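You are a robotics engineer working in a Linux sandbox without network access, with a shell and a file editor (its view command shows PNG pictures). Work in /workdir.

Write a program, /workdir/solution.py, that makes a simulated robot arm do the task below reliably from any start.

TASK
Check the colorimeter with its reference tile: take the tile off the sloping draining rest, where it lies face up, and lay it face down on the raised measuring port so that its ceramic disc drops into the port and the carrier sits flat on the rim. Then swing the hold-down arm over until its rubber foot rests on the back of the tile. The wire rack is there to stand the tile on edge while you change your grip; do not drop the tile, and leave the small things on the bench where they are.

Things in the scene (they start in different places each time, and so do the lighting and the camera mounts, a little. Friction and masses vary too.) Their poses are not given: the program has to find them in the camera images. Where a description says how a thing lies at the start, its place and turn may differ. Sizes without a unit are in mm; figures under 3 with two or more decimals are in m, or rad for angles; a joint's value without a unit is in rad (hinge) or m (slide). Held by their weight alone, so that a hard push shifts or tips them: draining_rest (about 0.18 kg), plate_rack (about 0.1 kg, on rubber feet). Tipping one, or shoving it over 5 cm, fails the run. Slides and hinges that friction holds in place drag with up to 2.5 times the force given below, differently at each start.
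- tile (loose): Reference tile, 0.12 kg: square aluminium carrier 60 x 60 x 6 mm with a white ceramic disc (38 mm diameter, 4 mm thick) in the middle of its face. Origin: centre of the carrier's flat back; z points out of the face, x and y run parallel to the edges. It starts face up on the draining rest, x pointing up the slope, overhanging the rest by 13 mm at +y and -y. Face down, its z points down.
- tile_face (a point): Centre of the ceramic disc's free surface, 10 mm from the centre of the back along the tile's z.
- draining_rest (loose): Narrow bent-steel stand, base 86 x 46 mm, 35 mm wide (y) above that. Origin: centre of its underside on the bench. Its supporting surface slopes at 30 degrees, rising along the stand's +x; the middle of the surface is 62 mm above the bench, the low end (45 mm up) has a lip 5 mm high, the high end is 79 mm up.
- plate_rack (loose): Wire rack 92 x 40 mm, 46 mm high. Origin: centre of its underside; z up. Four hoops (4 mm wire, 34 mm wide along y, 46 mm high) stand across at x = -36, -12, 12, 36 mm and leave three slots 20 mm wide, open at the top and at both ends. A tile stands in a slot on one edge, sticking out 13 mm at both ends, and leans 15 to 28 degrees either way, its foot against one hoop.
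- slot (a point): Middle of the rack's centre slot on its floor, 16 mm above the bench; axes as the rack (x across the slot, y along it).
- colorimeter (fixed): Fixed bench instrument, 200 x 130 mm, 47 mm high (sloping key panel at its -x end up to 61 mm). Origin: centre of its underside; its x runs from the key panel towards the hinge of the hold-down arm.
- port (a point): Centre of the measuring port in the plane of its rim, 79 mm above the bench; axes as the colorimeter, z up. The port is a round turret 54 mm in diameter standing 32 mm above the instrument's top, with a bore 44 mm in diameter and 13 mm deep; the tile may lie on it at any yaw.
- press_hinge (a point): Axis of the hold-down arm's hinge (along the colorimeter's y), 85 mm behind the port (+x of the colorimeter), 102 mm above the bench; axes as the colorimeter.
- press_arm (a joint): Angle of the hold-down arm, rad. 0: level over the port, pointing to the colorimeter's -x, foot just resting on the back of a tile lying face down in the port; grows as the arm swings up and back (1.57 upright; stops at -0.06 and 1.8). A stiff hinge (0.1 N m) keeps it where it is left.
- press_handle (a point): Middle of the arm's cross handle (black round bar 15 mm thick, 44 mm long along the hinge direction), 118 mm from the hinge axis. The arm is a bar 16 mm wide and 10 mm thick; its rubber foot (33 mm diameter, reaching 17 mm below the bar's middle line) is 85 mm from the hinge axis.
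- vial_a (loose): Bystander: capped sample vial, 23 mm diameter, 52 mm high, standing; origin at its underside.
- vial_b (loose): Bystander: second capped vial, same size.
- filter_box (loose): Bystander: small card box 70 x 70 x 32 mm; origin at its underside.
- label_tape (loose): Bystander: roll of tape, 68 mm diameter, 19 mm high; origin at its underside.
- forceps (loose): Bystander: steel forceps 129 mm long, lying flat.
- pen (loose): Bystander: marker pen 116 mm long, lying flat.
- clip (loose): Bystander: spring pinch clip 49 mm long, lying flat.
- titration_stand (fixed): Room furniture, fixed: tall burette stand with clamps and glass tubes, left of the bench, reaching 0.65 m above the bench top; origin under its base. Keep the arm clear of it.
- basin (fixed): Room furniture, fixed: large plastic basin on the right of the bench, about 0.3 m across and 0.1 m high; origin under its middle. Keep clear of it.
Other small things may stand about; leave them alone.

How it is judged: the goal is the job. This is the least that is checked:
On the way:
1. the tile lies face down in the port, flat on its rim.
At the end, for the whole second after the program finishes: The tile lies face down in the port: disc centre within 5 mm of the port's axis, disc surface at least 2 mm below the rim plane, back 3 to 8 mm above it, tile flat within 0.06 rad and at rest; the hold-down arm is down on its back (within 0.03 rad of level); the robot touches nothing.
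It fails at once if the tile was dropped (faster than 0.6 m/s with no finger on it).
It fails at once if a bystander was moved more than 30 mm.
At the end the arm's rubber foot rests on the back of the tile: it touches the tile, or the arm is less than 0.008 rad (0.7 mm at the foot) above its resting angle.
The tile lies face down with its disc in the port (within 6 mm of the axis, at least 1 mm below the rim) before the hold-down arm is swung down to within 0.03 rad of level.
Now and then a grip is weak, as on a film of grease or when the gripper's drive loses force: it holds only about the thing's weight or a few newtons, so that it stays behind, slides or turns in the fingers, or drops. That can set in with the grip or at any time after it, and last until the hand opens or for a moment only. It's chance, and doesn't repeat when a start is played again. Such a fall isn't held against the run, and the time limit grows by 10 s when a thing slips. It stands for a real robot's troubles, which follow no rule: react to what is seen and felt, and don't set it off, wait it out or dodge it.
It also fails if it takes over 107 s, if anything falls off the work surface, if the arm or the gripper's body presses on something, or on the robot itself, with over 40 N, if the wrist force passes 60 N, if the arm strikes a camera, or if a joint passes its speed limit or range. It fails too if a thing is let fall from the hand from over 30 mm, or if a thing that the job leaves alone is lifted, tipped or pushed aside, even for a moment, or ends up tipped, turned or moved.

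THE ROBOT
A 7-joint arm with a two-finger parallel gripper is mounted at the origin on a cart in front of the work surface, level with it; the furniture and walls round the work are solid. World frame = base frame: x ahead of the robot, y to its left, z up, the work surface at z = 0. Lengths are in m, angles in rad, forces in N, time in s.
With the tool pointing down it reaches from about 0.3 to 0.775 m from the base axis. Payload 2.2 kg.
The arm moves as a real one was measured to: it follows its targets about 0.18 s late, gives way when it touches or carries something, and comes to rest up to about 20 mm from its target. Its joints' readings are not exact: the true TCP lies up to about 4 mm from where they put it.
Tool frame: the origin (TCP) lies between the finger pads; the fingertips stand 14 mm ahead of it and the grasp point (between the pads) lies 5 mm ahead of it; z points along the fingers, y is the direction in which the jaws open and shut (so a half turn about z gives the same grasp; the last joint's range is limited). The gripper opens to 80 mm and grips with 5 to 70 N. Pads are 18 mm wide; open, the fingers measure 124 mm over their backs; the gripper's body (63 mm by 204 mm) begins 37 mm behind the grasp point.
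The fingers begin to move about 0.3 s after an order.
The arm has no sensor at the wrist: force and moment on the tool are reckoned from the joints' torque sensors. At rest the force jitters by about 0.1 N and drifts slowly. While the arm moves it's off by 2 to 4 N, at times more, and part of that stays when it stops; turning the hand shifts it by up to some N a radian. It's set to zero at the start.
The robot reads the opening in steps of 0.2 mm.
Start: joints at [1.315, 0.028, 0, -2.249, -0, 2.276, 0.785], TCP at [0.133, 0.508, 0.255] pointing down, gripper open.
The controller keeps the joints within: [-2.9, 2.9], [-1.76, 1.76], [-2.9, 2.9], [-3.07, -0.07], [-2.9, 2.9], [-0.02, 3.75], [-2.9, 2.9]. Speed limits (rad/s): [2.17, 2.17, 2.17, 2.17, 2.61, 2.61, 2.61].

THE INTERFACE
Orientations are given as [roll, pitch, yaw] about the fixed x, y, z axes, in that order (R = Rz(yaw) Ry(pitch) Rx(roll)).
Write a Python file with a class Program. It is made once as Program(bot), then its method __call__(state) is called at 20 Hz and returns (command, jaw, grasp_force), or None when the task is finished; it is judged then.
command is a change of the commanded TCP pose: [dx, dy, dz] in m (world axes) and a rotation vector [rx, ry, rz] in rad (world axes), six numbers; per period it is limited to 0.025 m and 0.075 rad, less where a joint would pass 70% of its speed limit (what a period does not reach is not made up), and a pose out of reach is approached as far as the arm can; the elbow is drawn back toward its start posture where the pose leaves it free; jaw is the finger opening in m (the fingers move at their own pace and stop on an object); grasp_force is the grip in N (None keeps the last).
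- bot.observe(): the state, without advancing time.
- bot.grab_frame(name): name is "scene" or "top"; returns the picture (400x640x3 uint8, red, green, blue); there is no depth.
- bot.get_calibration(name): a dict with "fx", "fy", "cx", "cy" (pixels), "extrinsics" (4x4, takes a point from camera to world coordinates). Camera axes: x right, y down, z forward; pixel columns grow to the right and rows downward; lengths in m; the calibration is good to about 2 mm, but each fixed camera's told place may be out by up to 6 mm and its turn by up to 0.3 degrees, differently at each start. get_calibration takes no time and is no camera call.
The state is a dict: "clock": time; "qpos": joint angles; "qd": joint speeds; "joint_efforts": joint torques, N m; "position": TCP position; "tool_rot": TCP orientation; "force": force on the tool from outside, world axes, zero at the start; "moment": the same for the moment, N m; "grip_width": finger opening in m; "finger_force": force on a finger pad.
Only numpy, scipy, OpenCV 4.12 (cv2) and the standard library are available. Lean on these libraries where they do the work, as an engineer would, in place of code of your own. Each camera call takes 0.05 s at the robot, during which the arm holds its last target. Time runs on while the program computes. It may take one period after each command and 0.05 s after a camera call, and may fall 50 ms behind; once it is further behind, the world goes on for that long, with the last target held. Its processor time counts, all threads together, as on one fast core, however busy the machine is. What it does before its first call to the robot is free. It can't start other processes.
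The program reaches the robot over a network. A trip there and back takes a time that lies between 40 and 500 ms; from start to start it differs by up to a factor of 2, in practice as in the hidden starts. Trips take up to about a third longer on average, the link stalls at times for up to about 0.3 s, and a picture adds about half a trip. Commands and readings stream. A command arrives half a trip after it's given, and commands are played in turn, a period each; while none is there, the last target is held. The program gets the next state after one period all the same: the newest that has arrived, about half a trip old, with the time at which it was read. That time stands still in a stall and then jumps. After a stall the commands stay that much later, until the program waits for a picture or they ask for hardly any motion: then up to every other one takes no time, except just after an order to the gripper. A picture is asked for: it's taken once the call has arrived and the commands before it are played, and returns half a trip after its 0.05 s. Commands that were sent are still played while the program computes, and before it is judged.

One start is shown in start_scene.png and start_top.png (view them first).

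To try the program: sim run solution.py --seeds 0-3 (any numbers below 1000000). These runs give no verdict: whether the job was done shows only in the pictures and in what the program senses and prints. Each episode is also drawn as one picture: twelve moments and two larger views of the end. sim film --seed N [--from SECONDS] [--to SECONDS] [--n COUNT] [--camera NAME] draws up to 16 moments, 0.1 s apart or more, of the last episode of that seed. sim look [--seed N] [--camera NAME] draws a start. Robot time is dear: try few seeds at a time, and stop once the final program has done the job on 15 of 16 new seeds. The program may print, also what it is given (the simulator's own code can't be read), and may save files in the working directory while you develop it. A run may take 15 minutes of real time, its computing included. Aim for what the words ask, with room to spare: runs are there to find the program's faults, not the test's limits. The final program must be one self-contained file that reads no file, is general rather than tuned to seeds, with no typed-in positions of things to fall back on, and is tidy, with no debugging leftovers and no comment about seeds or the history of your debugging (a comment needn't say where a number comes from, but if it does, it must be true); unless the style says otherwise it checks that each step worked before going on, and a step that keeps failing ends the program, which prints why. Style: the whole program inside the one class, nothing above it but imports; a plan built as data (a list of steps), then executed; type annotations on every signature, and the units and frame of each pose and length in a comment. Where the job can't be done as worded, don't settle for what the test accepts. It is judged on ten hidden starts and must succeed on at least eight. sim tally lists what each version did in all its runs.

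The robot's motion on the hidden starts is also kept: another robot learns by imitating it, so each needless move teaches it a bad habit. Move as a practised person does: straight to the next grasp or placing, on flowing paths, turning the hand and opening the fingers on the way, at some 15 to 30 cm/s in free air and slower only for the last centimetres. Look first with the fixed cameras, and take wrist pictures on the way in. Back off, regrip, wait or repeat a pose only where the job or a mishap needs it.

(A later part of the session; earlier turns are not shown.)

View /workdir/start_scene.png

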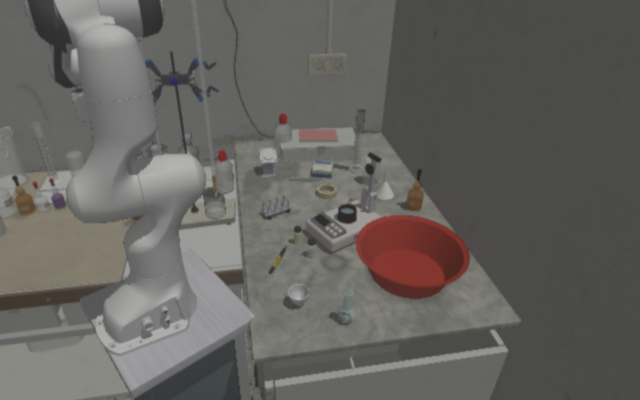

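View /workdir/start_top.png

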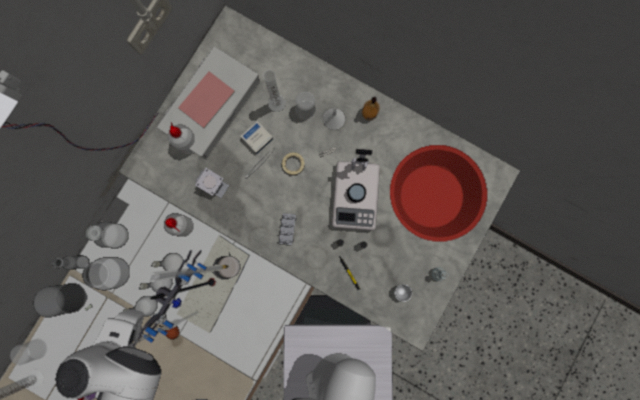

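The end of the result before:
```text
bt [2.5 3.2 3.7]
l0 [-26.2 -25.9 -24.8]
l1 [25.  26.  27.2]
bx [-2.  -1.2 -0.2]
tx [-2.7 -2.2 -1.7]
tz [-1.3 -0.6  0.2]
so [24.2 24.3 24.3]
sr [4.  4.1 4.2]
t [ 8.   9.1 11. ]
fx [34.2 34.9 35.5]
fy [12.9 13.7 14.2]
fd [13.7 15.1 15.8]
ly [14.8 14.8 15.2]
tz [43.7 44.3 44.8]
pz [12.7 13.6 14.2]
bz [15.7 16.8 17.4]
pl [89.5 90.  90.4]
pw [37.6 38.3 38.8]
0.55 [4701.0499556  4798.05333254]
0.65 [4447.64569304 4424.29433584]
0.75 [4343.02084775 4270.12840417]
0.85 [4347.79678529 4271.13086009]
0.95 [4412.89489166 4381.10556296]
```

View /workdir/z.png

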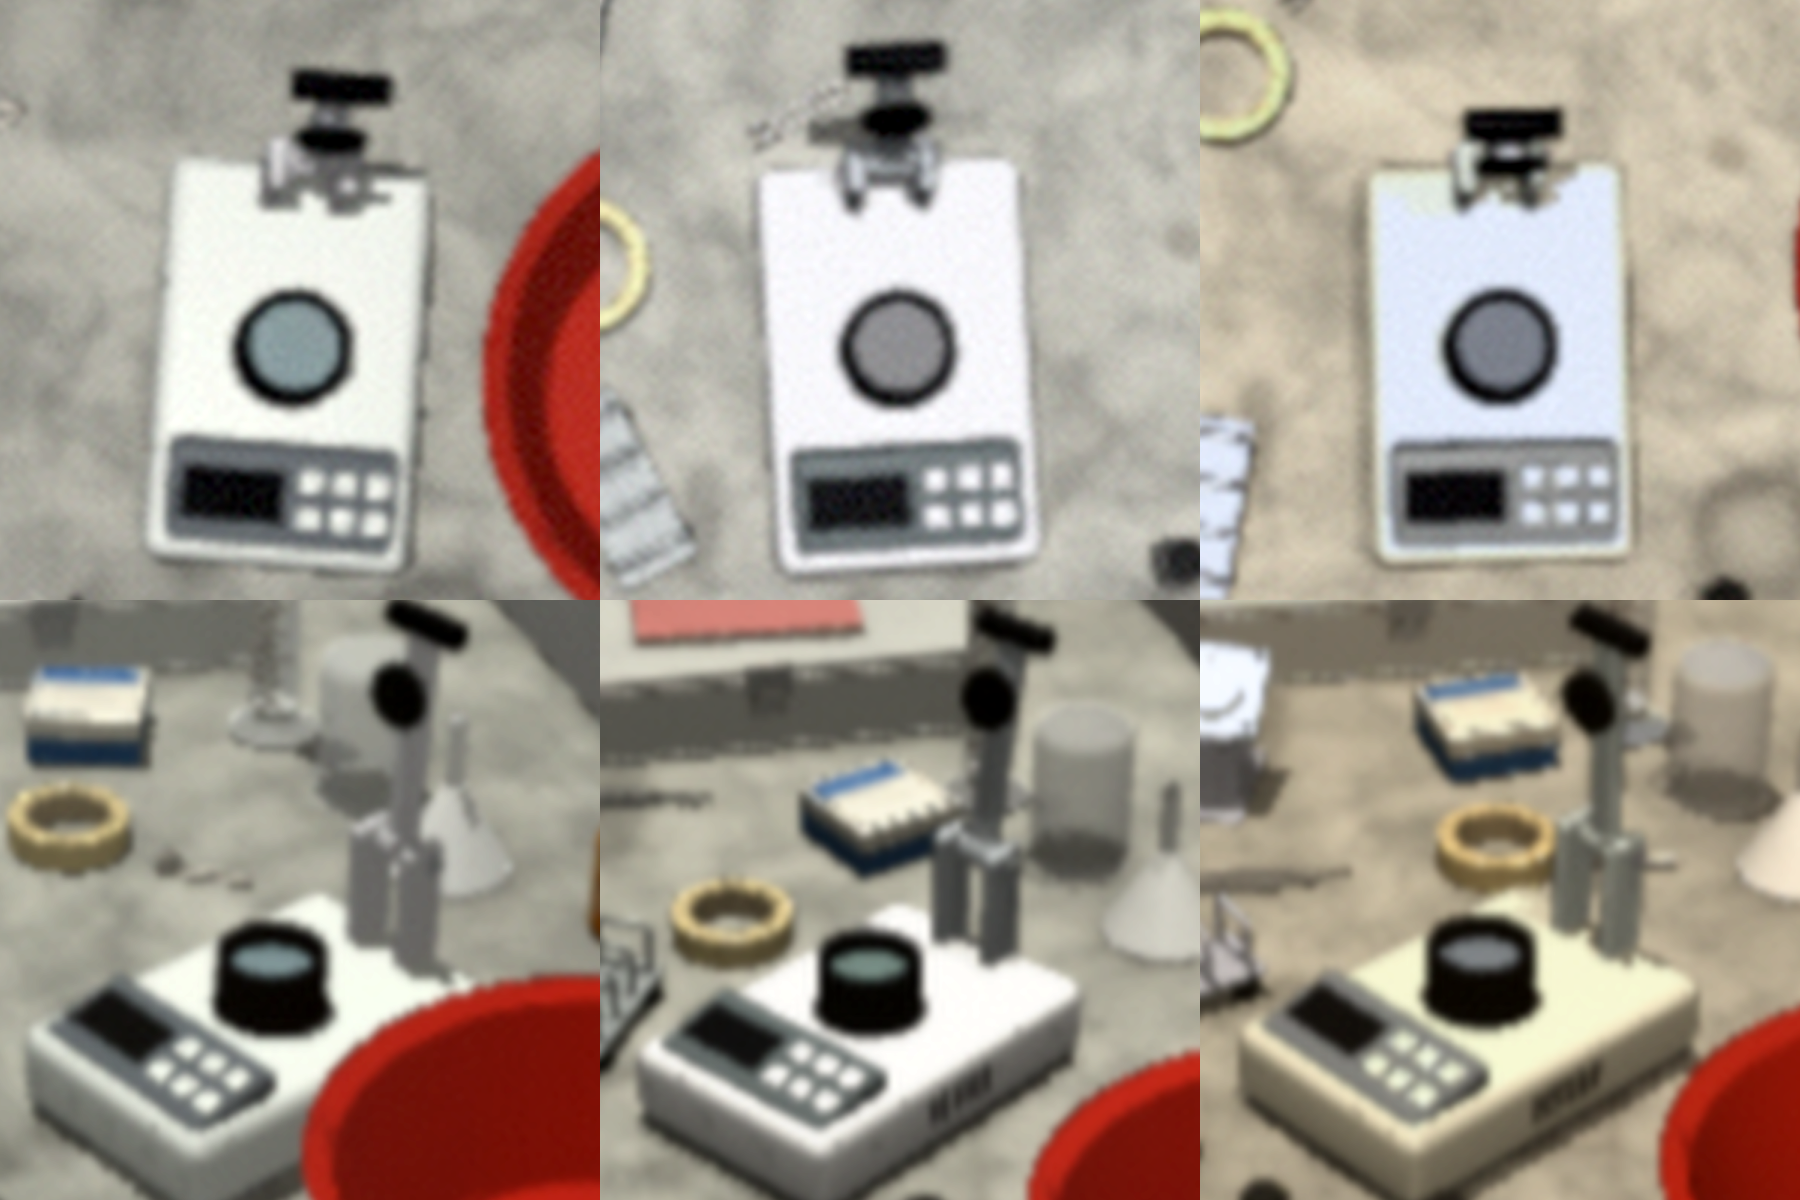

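```bash
cd /workdir; cat >> mod.py <<'E'
def rack(t=9,fx=35,fy=13.7,fd=15,ly=15,tz=44,pz=14,bz=16.5,pl=90,pw=38.3,w=3.2):
    f=sum((pr('black',(fd,fd,pz-t),(a*fx,b*fy,(pz-t)/2),8) for a in(-1,1) for b in(-1,1)),[])+pr('plate',(pl,pw,t),(0,0,pz-t/2))
    for x in(36,12,-12,-36): f+=pr('foot',(w,2*ly+w,w),(x,0,bz))
    for x in(36,12,-12,-36): f+=pr('wire',(w,w,tz-16),(x,ly,(tz+16)/2))+pr('wire',(w,w,tz-16),(x,-ly,(tz+16)/2))+pr('bar',(w,2*ly+w,w),(x,0,tz))
    return f
def colo(fz=72,fd=42,od=54,px=-72,pz=55,pl=48,pw=114,sl=12,dy=25,dl=25,dw=48,bd=57,bh=4,zz=0):
    P=po((px/1e3,0,pz/1e3),pitch=-sl/57.3)
    f=pr('panel',(pl,pw,0),(0,0,0),frame=P)+pr('blackdisp',(dl,dw,0),(0,dy,0),frame=P)
    for a in(-9,9):
        for b in(-12,-28,-44): f+=pr('key',(11,11,0),(a,b,1),frame=P)
    return f+pr('black',(bd,bd,bh),(0,0,47+bh/2),24)+pr('black',(od,od,32),(0,0,63),24)+pr('window',(fd,fd,0),(0,0,fz),24)
def lever(a,fo=13,ft=8,fd=33,hl=44,hd=15):
    H=po((.085,0,.102),pitch=a)
    return [(m,v@H[:3,:3].T+H[:3,3]) for m,v in pr('black',(fd,fd,ft),(-85,0,-fo),12)+pr('black',(hd,hd,hl),(0,0,0),10,frame=po((-.118,0,0),roll=np.pi/2))]
E
cat > t11.py <<'E'
from t9 import *; import inspect; from multiprocessing import Pool
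F0=pickle.load(open('data/fit0.pkl','rb'))
YC=[0,-.05,.05,.15,-.02,.13,.1,.03,0,.1,.15,.12,0,0,.02,.14,.15,-.1,-.1,.05,.13,.05,.1,0]
def job(s):
    fn=colo; D={n:p.default for n,p in inspect.signature(fn).parameters.items()}; names=list(D)[:-1]
    (P,yaw,o),_=run(s,2,V.shape(colo()),YC[s],.075);vs=views(s);O=offs(vs[1],P)
    def build(x,n): return [(V.shape(fn(**{m:D[m]+d for m,d in zip(names,x[5:])})),po(P+[x[0],x[1],0]+(o+x[3:5]@O if n=='scene' else 0),yaw+x[2]))]
    x,H,res,it=V.fit(vs,build,[.01,.01,.3,.01,.01]+[3]*len(names),[.001,.001,.03,.001,.001]+[.7]*len(names),14)
    P=P+[x[0],x[1],0];yaw+=x[2];o=o+x[3:5]@O
    def b2(x,n): return [(V.shape(lever(1.7+x[0],13+x[1],8+x[2])),po(P+(o if n=='scene' else 0),yaw))]
    y,H,r2,it=V.fit(vs,b2,[.2,3,3],[.02,.7,.7],14)
    return dict({m:D[m]+d for m,d in zip(names,x[5:])},a=1.7+y[0],fo=13+y[1],ft=8+y[2]),np.hstack([show(vs,res,4,32),show(vs,r2,8,16)]),(P,yaw,o)
R=Pool(4).map(job,range(24));r=[a[0] for a in R]
for m in r[0]: v=[a[m] for a in r]; print(m,np.percentile(v,[0,25,50,75,100]).round(2))
cv2.imwrite('z.png',np.hstack([a[1] for a in R[:4]])[...,::-1])
F0[2]=[a[2] for a in R];pickle.dump(F0,open('data/fit0.pkl','wb'))
for s in range(24): print(s,[(F0[k][s][0][:2].round(3).tolist(),round(float(F0[k][s][1]),2)) for k in range(3)], 'az',np.arctan2(F0[0][s][0][1],F0[0][s][0][0]).round(2))
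E
export OMP_NUM_THREADS=1 OPENBLAS_NUM_THREADS=1; python3 t11.py | tail -42
```

View /workdir/z.png

```text
18 [ 1.  -1.4 -1.8  7.5 -3.1] [0.06 0.07 0.07 0.09 0.07] [(np.float64(10.8), 1408), (np.float64(13.0), 1119)] 8 0.52
19 [  1.4  -0.7   2.2  -4.  -10. ] [0.06 0.07 0.07 0.1  0.07] [(np.float64(12.7), 1234), (np.float64(13.2), 1044)] 14 1.05
fz [70.02 71.14 71.99 73.09 74.87]
fd [41.34 41.89 42.06 42.24 42.55]
od [49.98 50.77 51.03 51.3  52.35]
px [-72.72 -72.45 -72.19 -72.06 -71.28]
pz [52.28 53.64 53.99 54.52 56.32]
pl [46.3  47.32 47.63 48.19 48.75]
pw [107.96 110.04 110.99 111.44 112.64]
sl [11.39 12.44 13.13 14.08 14.99]
dy [25.   25.27 25.45 25.69 26.24]
dl [23.06 23.48 23.6  23.8  24.34]
dw [47.62 48.08 48.34 48.77 49.91]
bd [54.61 55.23 55.59 55.93 56.91]
bh [0.53 1.16 2.84 4.07 6.33]
a [1.59 1.65 1.68 1.71 1.8 ]
fo [ 6.3  12.78 13.73 17.08 23.53]
ft [-1.01 -0.26  1.47  2.76  4.62]
0 [([0.547, 0.288], 0.22), ([0.404, 0.195], 0.21), ([0.587, 0.04], 0.02)] az 0.48
1 [([0.518, 0.376], 0.48), ([0.451, 0.137], 0.82), ([0.561, -0.06], -0.07)] az 0.63
2 [([0.523, 0.297], 0.38), ([0.513, 0.186], -0.5), ([0.555, 0.039], 0.08)] az 0.52
3 [([0.549, 0.251], 0.42), ([0.492, 0.067], -0.16), ([0.591, -0.049], 0.2)] az 0.43
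4 [([0.632, 0.272], -0.22), ([0.531, 0.171], -0.33), ([0.531, 0.007], -0.01)] az 0.41
5 [([0.494, 0.338], 0.27), ([0.476, 0.211], 0.31), ([0.465, 0.038], 0.16)] az 0.6
6 [([0.502, 0.359], 0.05), ([0.458, 0.195], -0.21), ([0.607, 0.066], 0.14)] az 0.62
7 [([0.475, 0.236], 0.43), ([0.493, 0.158], 0.47), ([0.557, 0.019], 0.06)] az 0.46
8 [([0.599, 0.301], 0.67), ([0.44, 0.144], -0.18), ([0.511, -0.007], 0.01)] az 0.47
9 [([0.489, 0.184], 0.77), ([0.611, 0.192], 0.26), ([0.467, -0.025], 0.14)] az 0.36
10 [([0.598, 0.243], -0.11), ([0.445, 0.195], 0.86), ([0.593, -0.03], 0.19)] az 0.39
11 [([0.452, 0.161], -0.46), ([0.568, 0.117], -0.12), ([0.611, -0.025], 0.14)] az 0.34
12 [([0.47, 0.22], 0.25), ([0.579, 0.209], -0.11), ([0.592, -0.058], 0.02)] az 0.44
13 [([0.647, 0.251], -0.27), ([0.565, 0.168], -0.32), ([0.601, -0.069], 0.0)] az 0.37
14 [([0.496, 0.192], 0.36), ([0.571, 0.109], 0.21), ([0.597, -0.02], 0.04)] az 0.37
15 [([0.584, 0.212], -0.37), ([0.452, 0.145], 0.33), ([0.504, 0.004], 0.18)] az 0.35
16 [([0.515, 0.166], 0.23), ([0.403, 0.11], 0.57), ([0.574, -0.024], 0.21)] az 0.31
17 [([0.526, 0.298], 0.3), ([0.465, 0.16], 0.22), ([0.571, -0.033], -0.13)] az 0.52
18 [([0.585, 0.305], 0.1), ([0.617, 0.168], 0.43), ([0.582, -0.037], -0.13)] az 0.48
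19 [([0.525, 0.387], 0.46), ([0.525, 0.113], 0.04), ([0.567, -0.037], 0.08)] az 0.63
20 [([0.573, 0.209], 0.22), ([0.406, 0.159], 0.27), ([0.538, -0.051], 0.15)] az 0.35
21 [([0.47, 0.239], -0.27), ([0.595, 0.24], -0.12), ([0.505, -0.012], 0.11)] az 0.47
22 [([0.505, 0.167], -0.01), ([0.395, 0.184], 0.16), ([0.579, -0.032], 0.14)] az 0.32
23 [([0.503, 0.198], -0.01), ([0.611, 0.186], 0.16), ([0.451, 0.046], -0.01)] az 0.37
```

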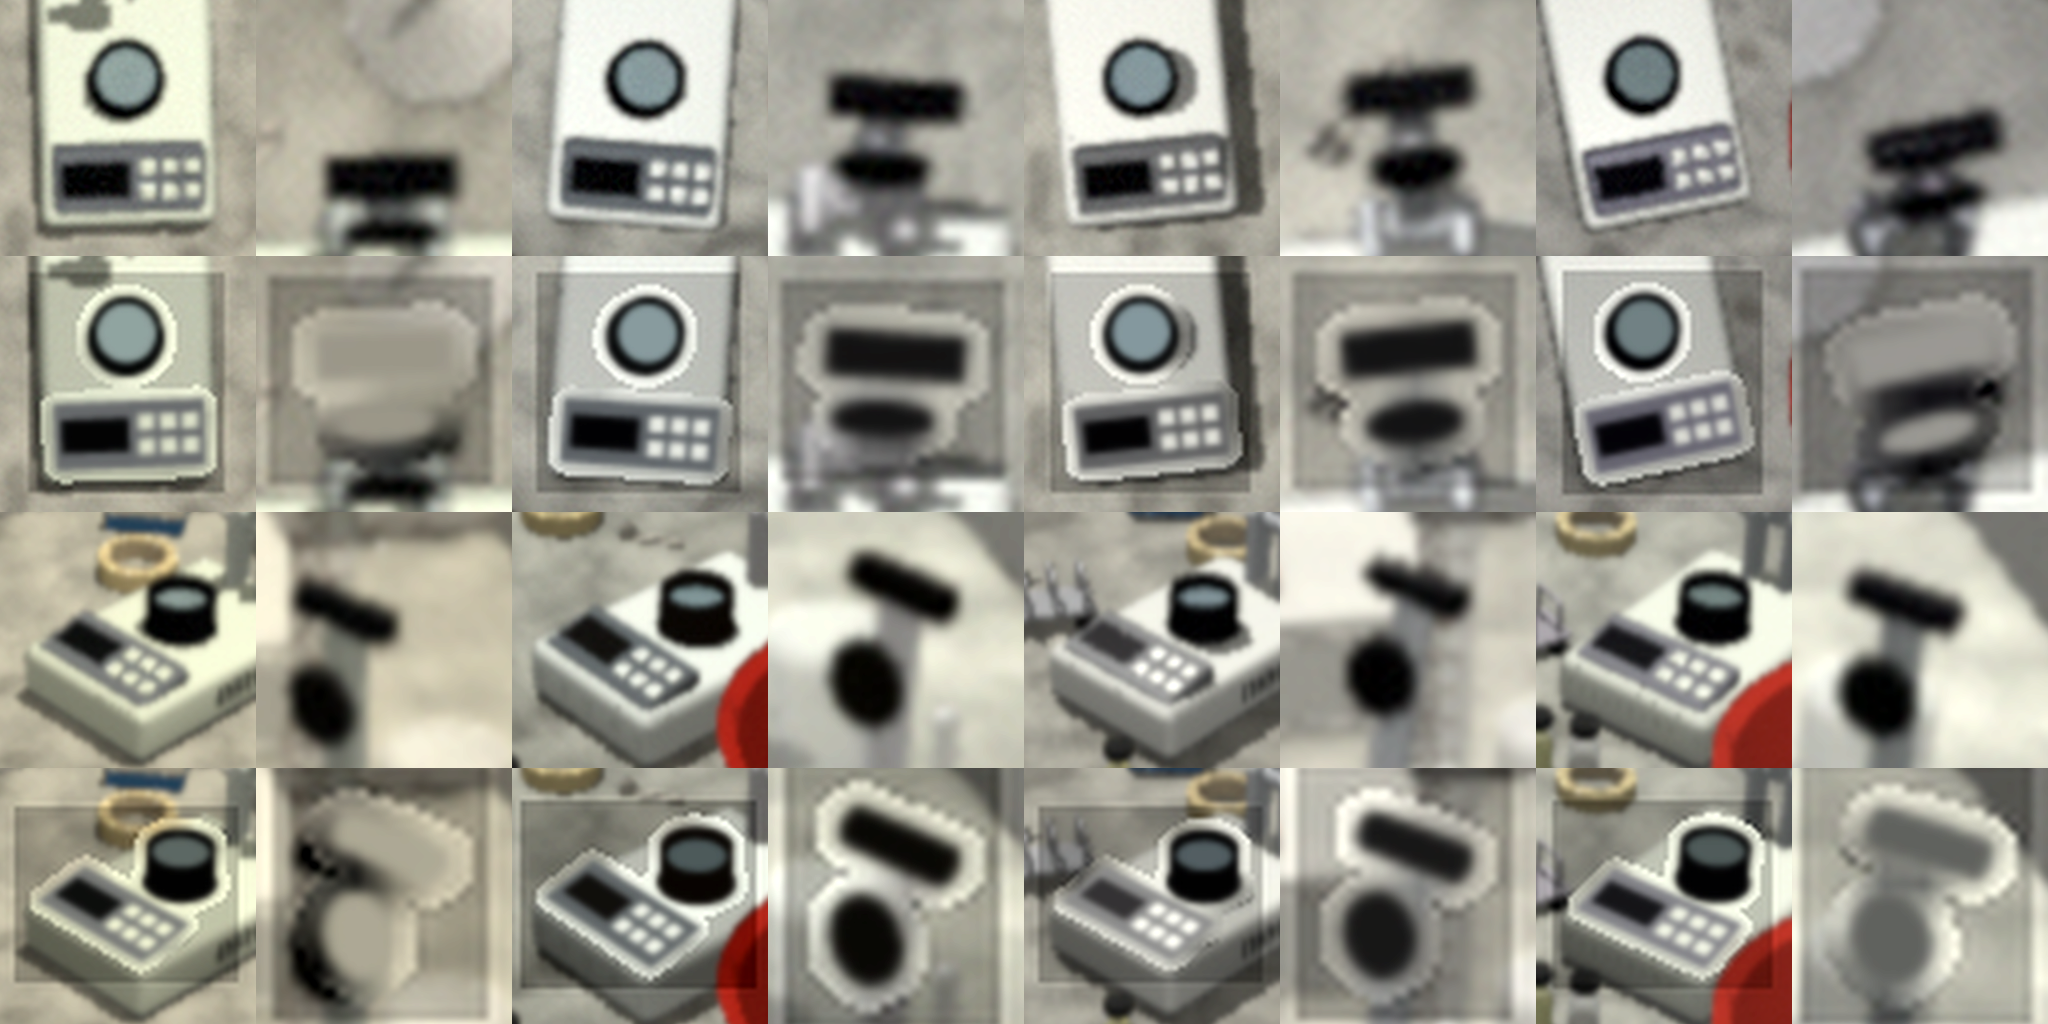

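```bash
cd /workdir; cat >> mod.py <<'E'
def colo(fz=66,fd=44,od=54,px=-72.2,pz=54,pl=47.6,pw=111,sl=13,dy=25.5,dl=23.6,dw=48.3,bd=55.6,bh=3,zz=0):
    P=po((px/1e3,0,pz/1e3),pitch=-sl/57.3)
    f=pr('panel',(pl,pw,0),(0,0,0),frame=P)+pr('blackdisp',(dl,dw,0),(0,dy,0),frame=P)
    for a in(-9,9):
        for b in(-12,-28,-44): f+=pr('key',(11,11,0),(a,b,1),frame=P)
    t=pr('black',(od,od,32),(0,0,63),24); inner=pr('black',(fd,fd,0),(0,0,79),24)[0][1]; outer=t[-1][1]
    rim=[('blackrim',np.array([outer[i-1],outer[i],inner[i],inner[i-1]])) for i in range(24)]
    return f+pr('black',(bd,bd,bh),(0,0,47+bh/2),24)+t[-1:]+pr('window',(fd,fd,0),(0,0,fz),24)+t[:-2]+rim
E
export OMP_NUM_THREADS=1 OPENBLAS_NUM_THREADS=1; python3 t11.py | tail -42 | head -18 | cut -c1-70 ; sed -i 's/img=d\[n\]\[0\])/img=(d[n][0]\/160.)**GAM*160)/; s/^def views/import os; GAM=float(os.environ.get("GAM",1))\ndef views/' t9.py;  cp data/fit0.pkl data/fit1.pkl; GAM=1.6 python3 t11.py | tail -42 | head -18 | cut -c1-70; cp data/fit1.pkl data/fit0.pkl
cat > t12.py <<'E'
from kin import *; import pickle
F0=pickle.load(open('data/fit0.pkl','rb'))
def ik(p,yaw,tilt):
    R=Ro.from_euler('ZYX',[yaw,-tilt,np.pi]).as_matrix(); az=np.arctan2(p[1],p[0]); q=np.array([az,.3,0,-2.1,0,2.4,.785])
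    for i in range(40):
        F=fk(q);J=jac(F);e=np.r_[p-F[7,:3,3],Ro.from_matrix(R@F[7,:3,:3].T).as_rotvec()];e*=min(1,.2/np.linalg.norm(e))
        Ji=J.T@np.linalg.inv(J@J.T+1e-4*np.eye(6)); q=q+Ji@e+.5*(np.eye(7)-Ji@J)@(np.array([0,1,1,1,1,1,0])*(Q0-q))
    return q,np.linalg.norm(e)
for s in (1,5,6,19,2,17,4,13):
    P,yaw,_=F0[0][s]
    print(s,np.arctan2(P[1],P[0]).round(2),round(yaw,2))
    for t in(0,15,30,40,50):
        q,e=ik(P+[0,0,.072],yaw,-t/57.3); print('  ',t,q.round(2),round(e,3),np.round(clear(q),3))
for s in (0,16,22,1,10,18):
    P,yaw,_=F0[1][s]
    print(s,np.hypot(P[1],P[0]).round(2),round(yaw,2))
    for t in(-45,20,30,40):
        q,e=ik(P+[0,0,.056],yaw,t/57.3); print('  ',t,q.round(2),round(e,3),np.round(clear(q),3))
for s in (23,11):
    P,yaw,_=F0[2][s]
    print(s,np.hypot(P[1],P[0]).round(2),round(yaw,2))
    for y in (0,-.5,-.9):
      for t in(30,40,50):
        q,e=ik(P+[0,0,.085],y,t/57.3); print('  ',y,t,q.round(2),round(e,3),np.round(clear(q),3))
E
python3 t12.py
```

```text
20 [ 0.1 -1.3  1.1  0.4  4.3] [0.06 0.09 0.07 0.1  0.07] [(np.float64(
21 [ 1.2  0.5  3.5 -0.3  4. ] [0.07 0.08 0.07 0.09 0.06] [(np.float64(
fz [65.78 66.81 67.02 67.43 68.78]
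fd [43.59 44.09 44.34 44.57 45.04]
od [50.74 51.36 51.58 51.83 52.63]
px [-72.56 -72.23 -72.03 -71.84 -71.34]
pz [52.54 53.68 54.1  54.34 56.49]
pl [46.62 47.03 47.58 47.96 48.59]
pw [107.29 109.56 110.14 111.11 111.76]
sl [11.66 13.06 13.54 14.36 14.79]
dy [25.02 25.35 25.46 25.7  26.4 ]
dl [23.12 23.48 23.66 23.78 24.41]
dw [47.45 48.05 48.41 49.11 50.47]
bd [54.3  54.81 55.19 55.6  56.72]
bh [0.26 1.78 3.58 4.55 7.26]
a [1.61 1.66 1.69 1.71 1.8 ]
fo [ 6.72 12.91 14.19 17.23 22.25]
ft [-1.9  -0.07  1.78  2.65  3.87]
22 [ 0.7 -0.4  2.  -2.8 -4. ] [0.05 0.06 0.06 0.08 0.05] [(np.float64(
23 [ 0.2  0.7 -0.5 -3.6  2.4] [0.07 0.08 0.07 0.09 0.07] [(np.float64(
fz [65.41 66.25 66.5  66.81 67.93]
fd [42.86 43.25 43.43 43.68 43.83]
od [51.75 52.37 52.59 52.86 53.63]
px [-72.63 -72.38 -72.04 -71.96 -71.35]
pz [52.83 53.58 53.78 54.18 55.99]
pl [46.6  47.41 47.82 48.19 48.88]
pw [107.43 110.39 110.68 111.73 112.35]
sl [11.12 12.66 13.07 13.74 14.84]
dy [25.15 25.45 25.55 25.89 27.42]
dl [23.54 24.11 24.24 24.41 24.74]
dw [48.39 49.05 49.34 49.84 52.03]
bd [56.26 56.53 56.87 57.19 57.75]
bh [0.02 1.41 1.87 3.98 4.7 ]
a [1.53 1.65 1.69 1.72 1.8 ]
fo [ 7.48 12.64 13.63 16.61 24.14]
ft [-1.5  -0.24  3.19  4.6   6.68]
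1 0.63 0.48
   0 [ 0.63  0.64 -0.   -1.86  0.    2.5   0.93] 0.0 [-0.026  3.   ]
   15 [ 0.6   0.76  0.02 -1.6   0.03  2.1   0.9 ] 0.0 [-0.029  3.   ]
   30 [ 0.59  0.95  0.03 -1.25  0.04  1.67  0.9 ] 0.001 [-0.003  2.   ]
   40 [ 0.58  1.15  0.04 -0.9   0.04  1.35  0.91] 0.002 [0.007 2.   ]
   50 [ 0.57  1.32  0.06 -0.61  0.05  1.06  0.92] 0.036 [0.006 2.   ]
5 0.6 0.27
   0 [ 0.6   0.55 -0.   -2.03  0.    2.58  1.11] 0.0 [-0.024  3.   ]
   15 [ 0.54  0.64  0.04 -1.81  0.07  2.2   1.05] 0.0 [-0.015  3.   ]
   30 [ 0.5   0.79  0.07 -1.53  0.1   1.82  1.03] 0.0 [-0.024  3.   ]
   40 [ 0.48  0.93  0.09 -1.31  0.11  1.56  1.03] 0.001 [2.e-03 3.e+00]
   50 [ 0.46  1.11  0.11 -1.02  0.12  1.28  1.05] 0.001 [0.028 3.   ]
6 0.62 0.05
   0 [ 0.62  0.59 -0.   -1.95  0.    2.54  1.36] 0.0 [-0.028  3.   ]
   15 [ 0.53  0.68  0.07 -1.75  0.11  2.2   1.25] 0.0 [-0.023  3.   ]
   30 [ 0.46  0.83  0.12 -1.49  0.16  1.84  1.21] 0.0 [-0.012  3.   ]
   40 [ 0.42  0.96  0.15 -1.27  0.19  1.6   1.22] 0.001 [0.018 3.   ]
   50 [ 0.39  1.13  0.19 -1.    0.21  1.33  1.24] 0.001 [0.05 3.  ]
19 0.63 0.46
   0 [ 0.63  0.67 -0.   -1.8   0.    2.48  0.96] 0.0 [-0.026  3.   ]
   15 [ 0.61  0.79  0.02 -1.54  0.03  2.07  0.93] 0.0 [-0.03  3.  ]
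   30 [ 0.59  0.99  0.04 -1.16  0.05  1.64  0.93] 0.001 [-0.003  2.   ]
   40 [ 0.58  1.24  0.05 -0.73  0.05  1.28  0.94] 0.003 [0.002 2.   ]
   50 [ 0.58  1.6   0.07 -0.1   0.06  0.84  0.96] 0.043 [0.019 3.   ]
2 0.52 0.38
   0 [ 0.52  0.56 -0.   -2.02  0.    2.57  0.93] 0.0 [-0.01  3.  ]
   15 [ 0.49  0.65  0.02 -1.79  0.03  2.18  0.9 ] 0.0 [-1.e-03  3.e+00]
   30 [ 0.47  0.81  0.03 -1.49  0.04  1.79  0.89] 0.0 [-0.  3.]
   40 [ 0.46  0.96  0.04 -1.25  0.05  1.51  0.89] 0.001 [0.022 3.   ]
   50 [ 0.46  1.16  0.05 -0.91  0.05  1.21  0.9 ] 0.002 [0.033 3.   ]
17 0.52 0.3
   0 [ 0.52  0.57 -0.   -2.    0.    2.57  1.  ] 0.0 [-0.01  3.  ]
   15 [ 0.48  0.66  0.03 -1.77  0.04  2.18  0.96] 0.0 [0. 3.]
   30 [ 0.45  0.82  0.05 -1.48  0.06  1.78  0.94] 0.0 [0.007 3.   ]
   40 [ 0.44  0.97  0.06 -1.23  0.07  1.51  0.95] 0.001 [0.03 3.  ]
   50 [ 0.43  1.17  0.07 -0.89  0.08  1.2   0.96] 0.002 [0.043 3.   ]
4 0.41 -0.22
   0 [ 0.41  0.76 -0.   -1.63  0.    2.4   1.42] 0.0 [0.039 3.   ]
   15 [ 0.32  0.88  0.08 -1.38  0.1   2.04  1.33] 0.0 [0.071 3.   ]
   30 [ 0.25  1.09  0.13 -1.    0.15  1.64  1.31] 0.001 [0.114 3.   ]
   40 [ 0.17  0.98  0.21 -1.24  0.15  1.61  1.3 ] 0.008 [0.126 3.   ]
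   50 [ 0.07  0.62  0.22 -1.96  0.19  1.78  1.22] 0.2 [0.123 3.   ]
13 0.37 -0.27
   0 [ 0.37  0.78 -0.   -1.6   0.    2.38  1.43] 0.0 [0.057 3.   ]
   15 [ 0.28  0.9   0.08 -1.34  0.1   2.02  1.34] 0.001 [0.091 3.   ]
   30 [ 0.22  1.13  0.14 -0.94  0.15  1.61  1.32] 0.001 [0.127 1.   ]
   40 [ 0.22  1.48  0.2  -0.31  0.17  1.19  1.38] 0.018 [0.122 1.   ]
   50 [ 0.12  1.35  0.28 -0.61  0.16  1.19  1.4 ] 0.101 [0.144 1.   ]
0 0.45 0.21
   -45 [ 0.33  0.62  0.06 -1.95  0.1   1.8   0.92] 0.0 [0.05 3.  ]
   20 [ 0.75  0.38 -0.22 -2.71  0.14  3.41  0.99] 0.0 [0.039 8.   ]
   30 [ 0.77  0.47 -0.2  -2.74  0.21  3.7   0.99] 0.0 [0.035 8.   ]
   40 [ 0.81  0.6  -0.21 -2.74  0.24  3.98  1.04] 0.0 [0.033 8.   ]
16 0.42 0.57
   -45 [ 0.41  0.55 -0.08 -2.08 -0.14  1.86  0.64] 0.0 [0.067 3.   ]
   20 [-0.1   0.35  0.25 -2.79 -0.21  3.46  0.54] 0.0 [0.129 8.   ]
   30 [-0.14  0.46  0.24 -2.82 -0.26  3.75  0.52] 0.0 [0.134 8.   ]
   40 [-0.22  0.6   0.27 -2.82 -0.29  4.02  0.44] 0.0 [0.138 8.   ]
22 0.44 0.16
   -45 [ 0.31  0.59  0.07 -2.    0.12  1.82  0.93] 0.0 [0.06 3.  ]
   20 [ 0.77  0.37 -0.24 -2.74  0.17  3.43  1.01] 0.0 [0.044 8.   ]
   30 [ 0.79  0.46 -0.22 -2.77  0.23  3.72  1.02] 0.0 [0.041 8.   ]
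   40 [ 0.85  0.6  -0.24 -2.78  0.26  3.99  1.08] 0.0 [0.039 8.   ]
1 0.47 0.82
   -45 [ 0.54  0.65 -0.14 -1.91 -0.22  1.82  0.5 ] 0.0 [0.031 3.   ]
   20 [-0.31  0.44  0.49 -2.62 -0.14  3.29  0.22] 0.0 [0.127 8.   ]
   30 [-0.44  0.54  0.52 -2.65 -0.35  3.51  0.29] 0.0 [0.132 8.   ]
   40 [-0.52  0.67  0.53 -2.66 -0.46  3.72  0.25] 0.0 [0.137 8.   ]
10 0.49 0.86
   -45 [ 0.62  0.69 -0.12 -1.83 -0.18  1.77  0.53] 0.0 [-0.012  3.   ]
   20 [-0.11  0.45  0.42 -2.58 -0.11  3.29  0.3 ] 0.0 [0.074 8.   ]
   30 [-0.21  0.54  0.44 -2.62 -0.32  3.53  0.37] 0.0 [0.078 8.   ]
   40 [-0.27  0.65  0.44 -2.62 -0.41  3.76  0.35] 0.0 [0.083 8.   ]
18 0.64 0.43
   -45 [ 0.32  1.36 -0.06 -0.57 -0.05  1.15  0.64] 0.008 [0.11 1.  ]
   20 [ 0.16  0.64  0.11 -2.08  0.05  3.06  0.54] 0.0 [0.113 3.   ]
   30 [ 0.06  0.68  0.19 -2.15 -0.04  3.33  0.57] 0.0 [0.122 4.   ]
   40 [ 0.02  0.75  0.2  -2.18 -0.15  3.59  0.63] 0.0 [0.123 4.   ]
23 0.45 -0.01
   0 30 [ 0.25  0.35 -0.09 -2.78  0.11  3.64  0.85] 0.0 [0.159 4.   ]
   0 40 [ 0.26  0.47 -0.09 -2.79  0.11  3.95  0.87] 0.0 [0.167 4.   ]
   0 50 [ 0.28  0.62 -0.11 -2.76  0.12  4.24  0.9 ] 0.0 [0.161 1.   ]
   -0.5 30 [ 1.1   0.47 -0.74 -2.73  0.41  3.42  1.34] 0.0 [0.099 3.   ]
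   -0.5 40 [ 1.15  0.61 -0.71 -2.73  0.53  3.62  1.37] 0.0 [0.084 3.   ]
   -0.5 50 [ 1.28  0.79 -0.75 -2.73  0.58  3.75  1.53] 0.0 [0.061 2.   ]
   -0.9 30 [ 0.26  0.24 -0.14 -2.53 -1.37  2.72  3.11] 0.0 [0.141 6.   ]
   -0.9 40 [ 0.32  0.25 -0.12 -2.53 -1.55  2.56  3.34] 0.0 [0.112 6.   ]
   -0.9 50 [ 0.45  0.28 -0.16 -2.53 -1.63  2.39  3.49] 0.0 [0.085 6.   ]
11 0.61 0.14
   0 30 [-0.1   0.55  0.05 -2.28 -0.02  3.35  0.74] 0.0 [0.231 3.   ]
   0 40 [-0.1   0.62  0.05 -2.31 -0.04  3.62  0.76] 0.0 [0.231 4.   ]
   0 50 [-0.1   0.7   0.04 -2.31 -0.05  3.89  0.76] 0.0 [0.226 4.   ]
   -0.5 30 [ 0.55  0.63 -0.55 -2.25  0.02  3.23  1.42] 0.0 [0.139 1.   ]
   -0.5 40 [ 0.7   0.74 -0.62 -2.28  0.28  3.44  1.31] 0.0 [0.108 1.   ]
   -0.5 50 [ 0.75  0.85 -0.62 -2.28  0.47  3.64  1.25] 0.0 [0.089 1.   ]
   -0.9 30 [ 0.63  0.64 -0.65 -2.16 -0.42  2.96  2.23] 0.0 [0.133 1.   ]
   -0.9 40 [ 0.95  0.85 -0.92 -2.21 -0.18  3.09  2.19] 0.0 [0.082 2.   ]
   -0.9 50 [ 1.13  1.07 -1.04 -2.23 -0.05  3.15  2.25] 0.0 [0.03 2.  ]
```

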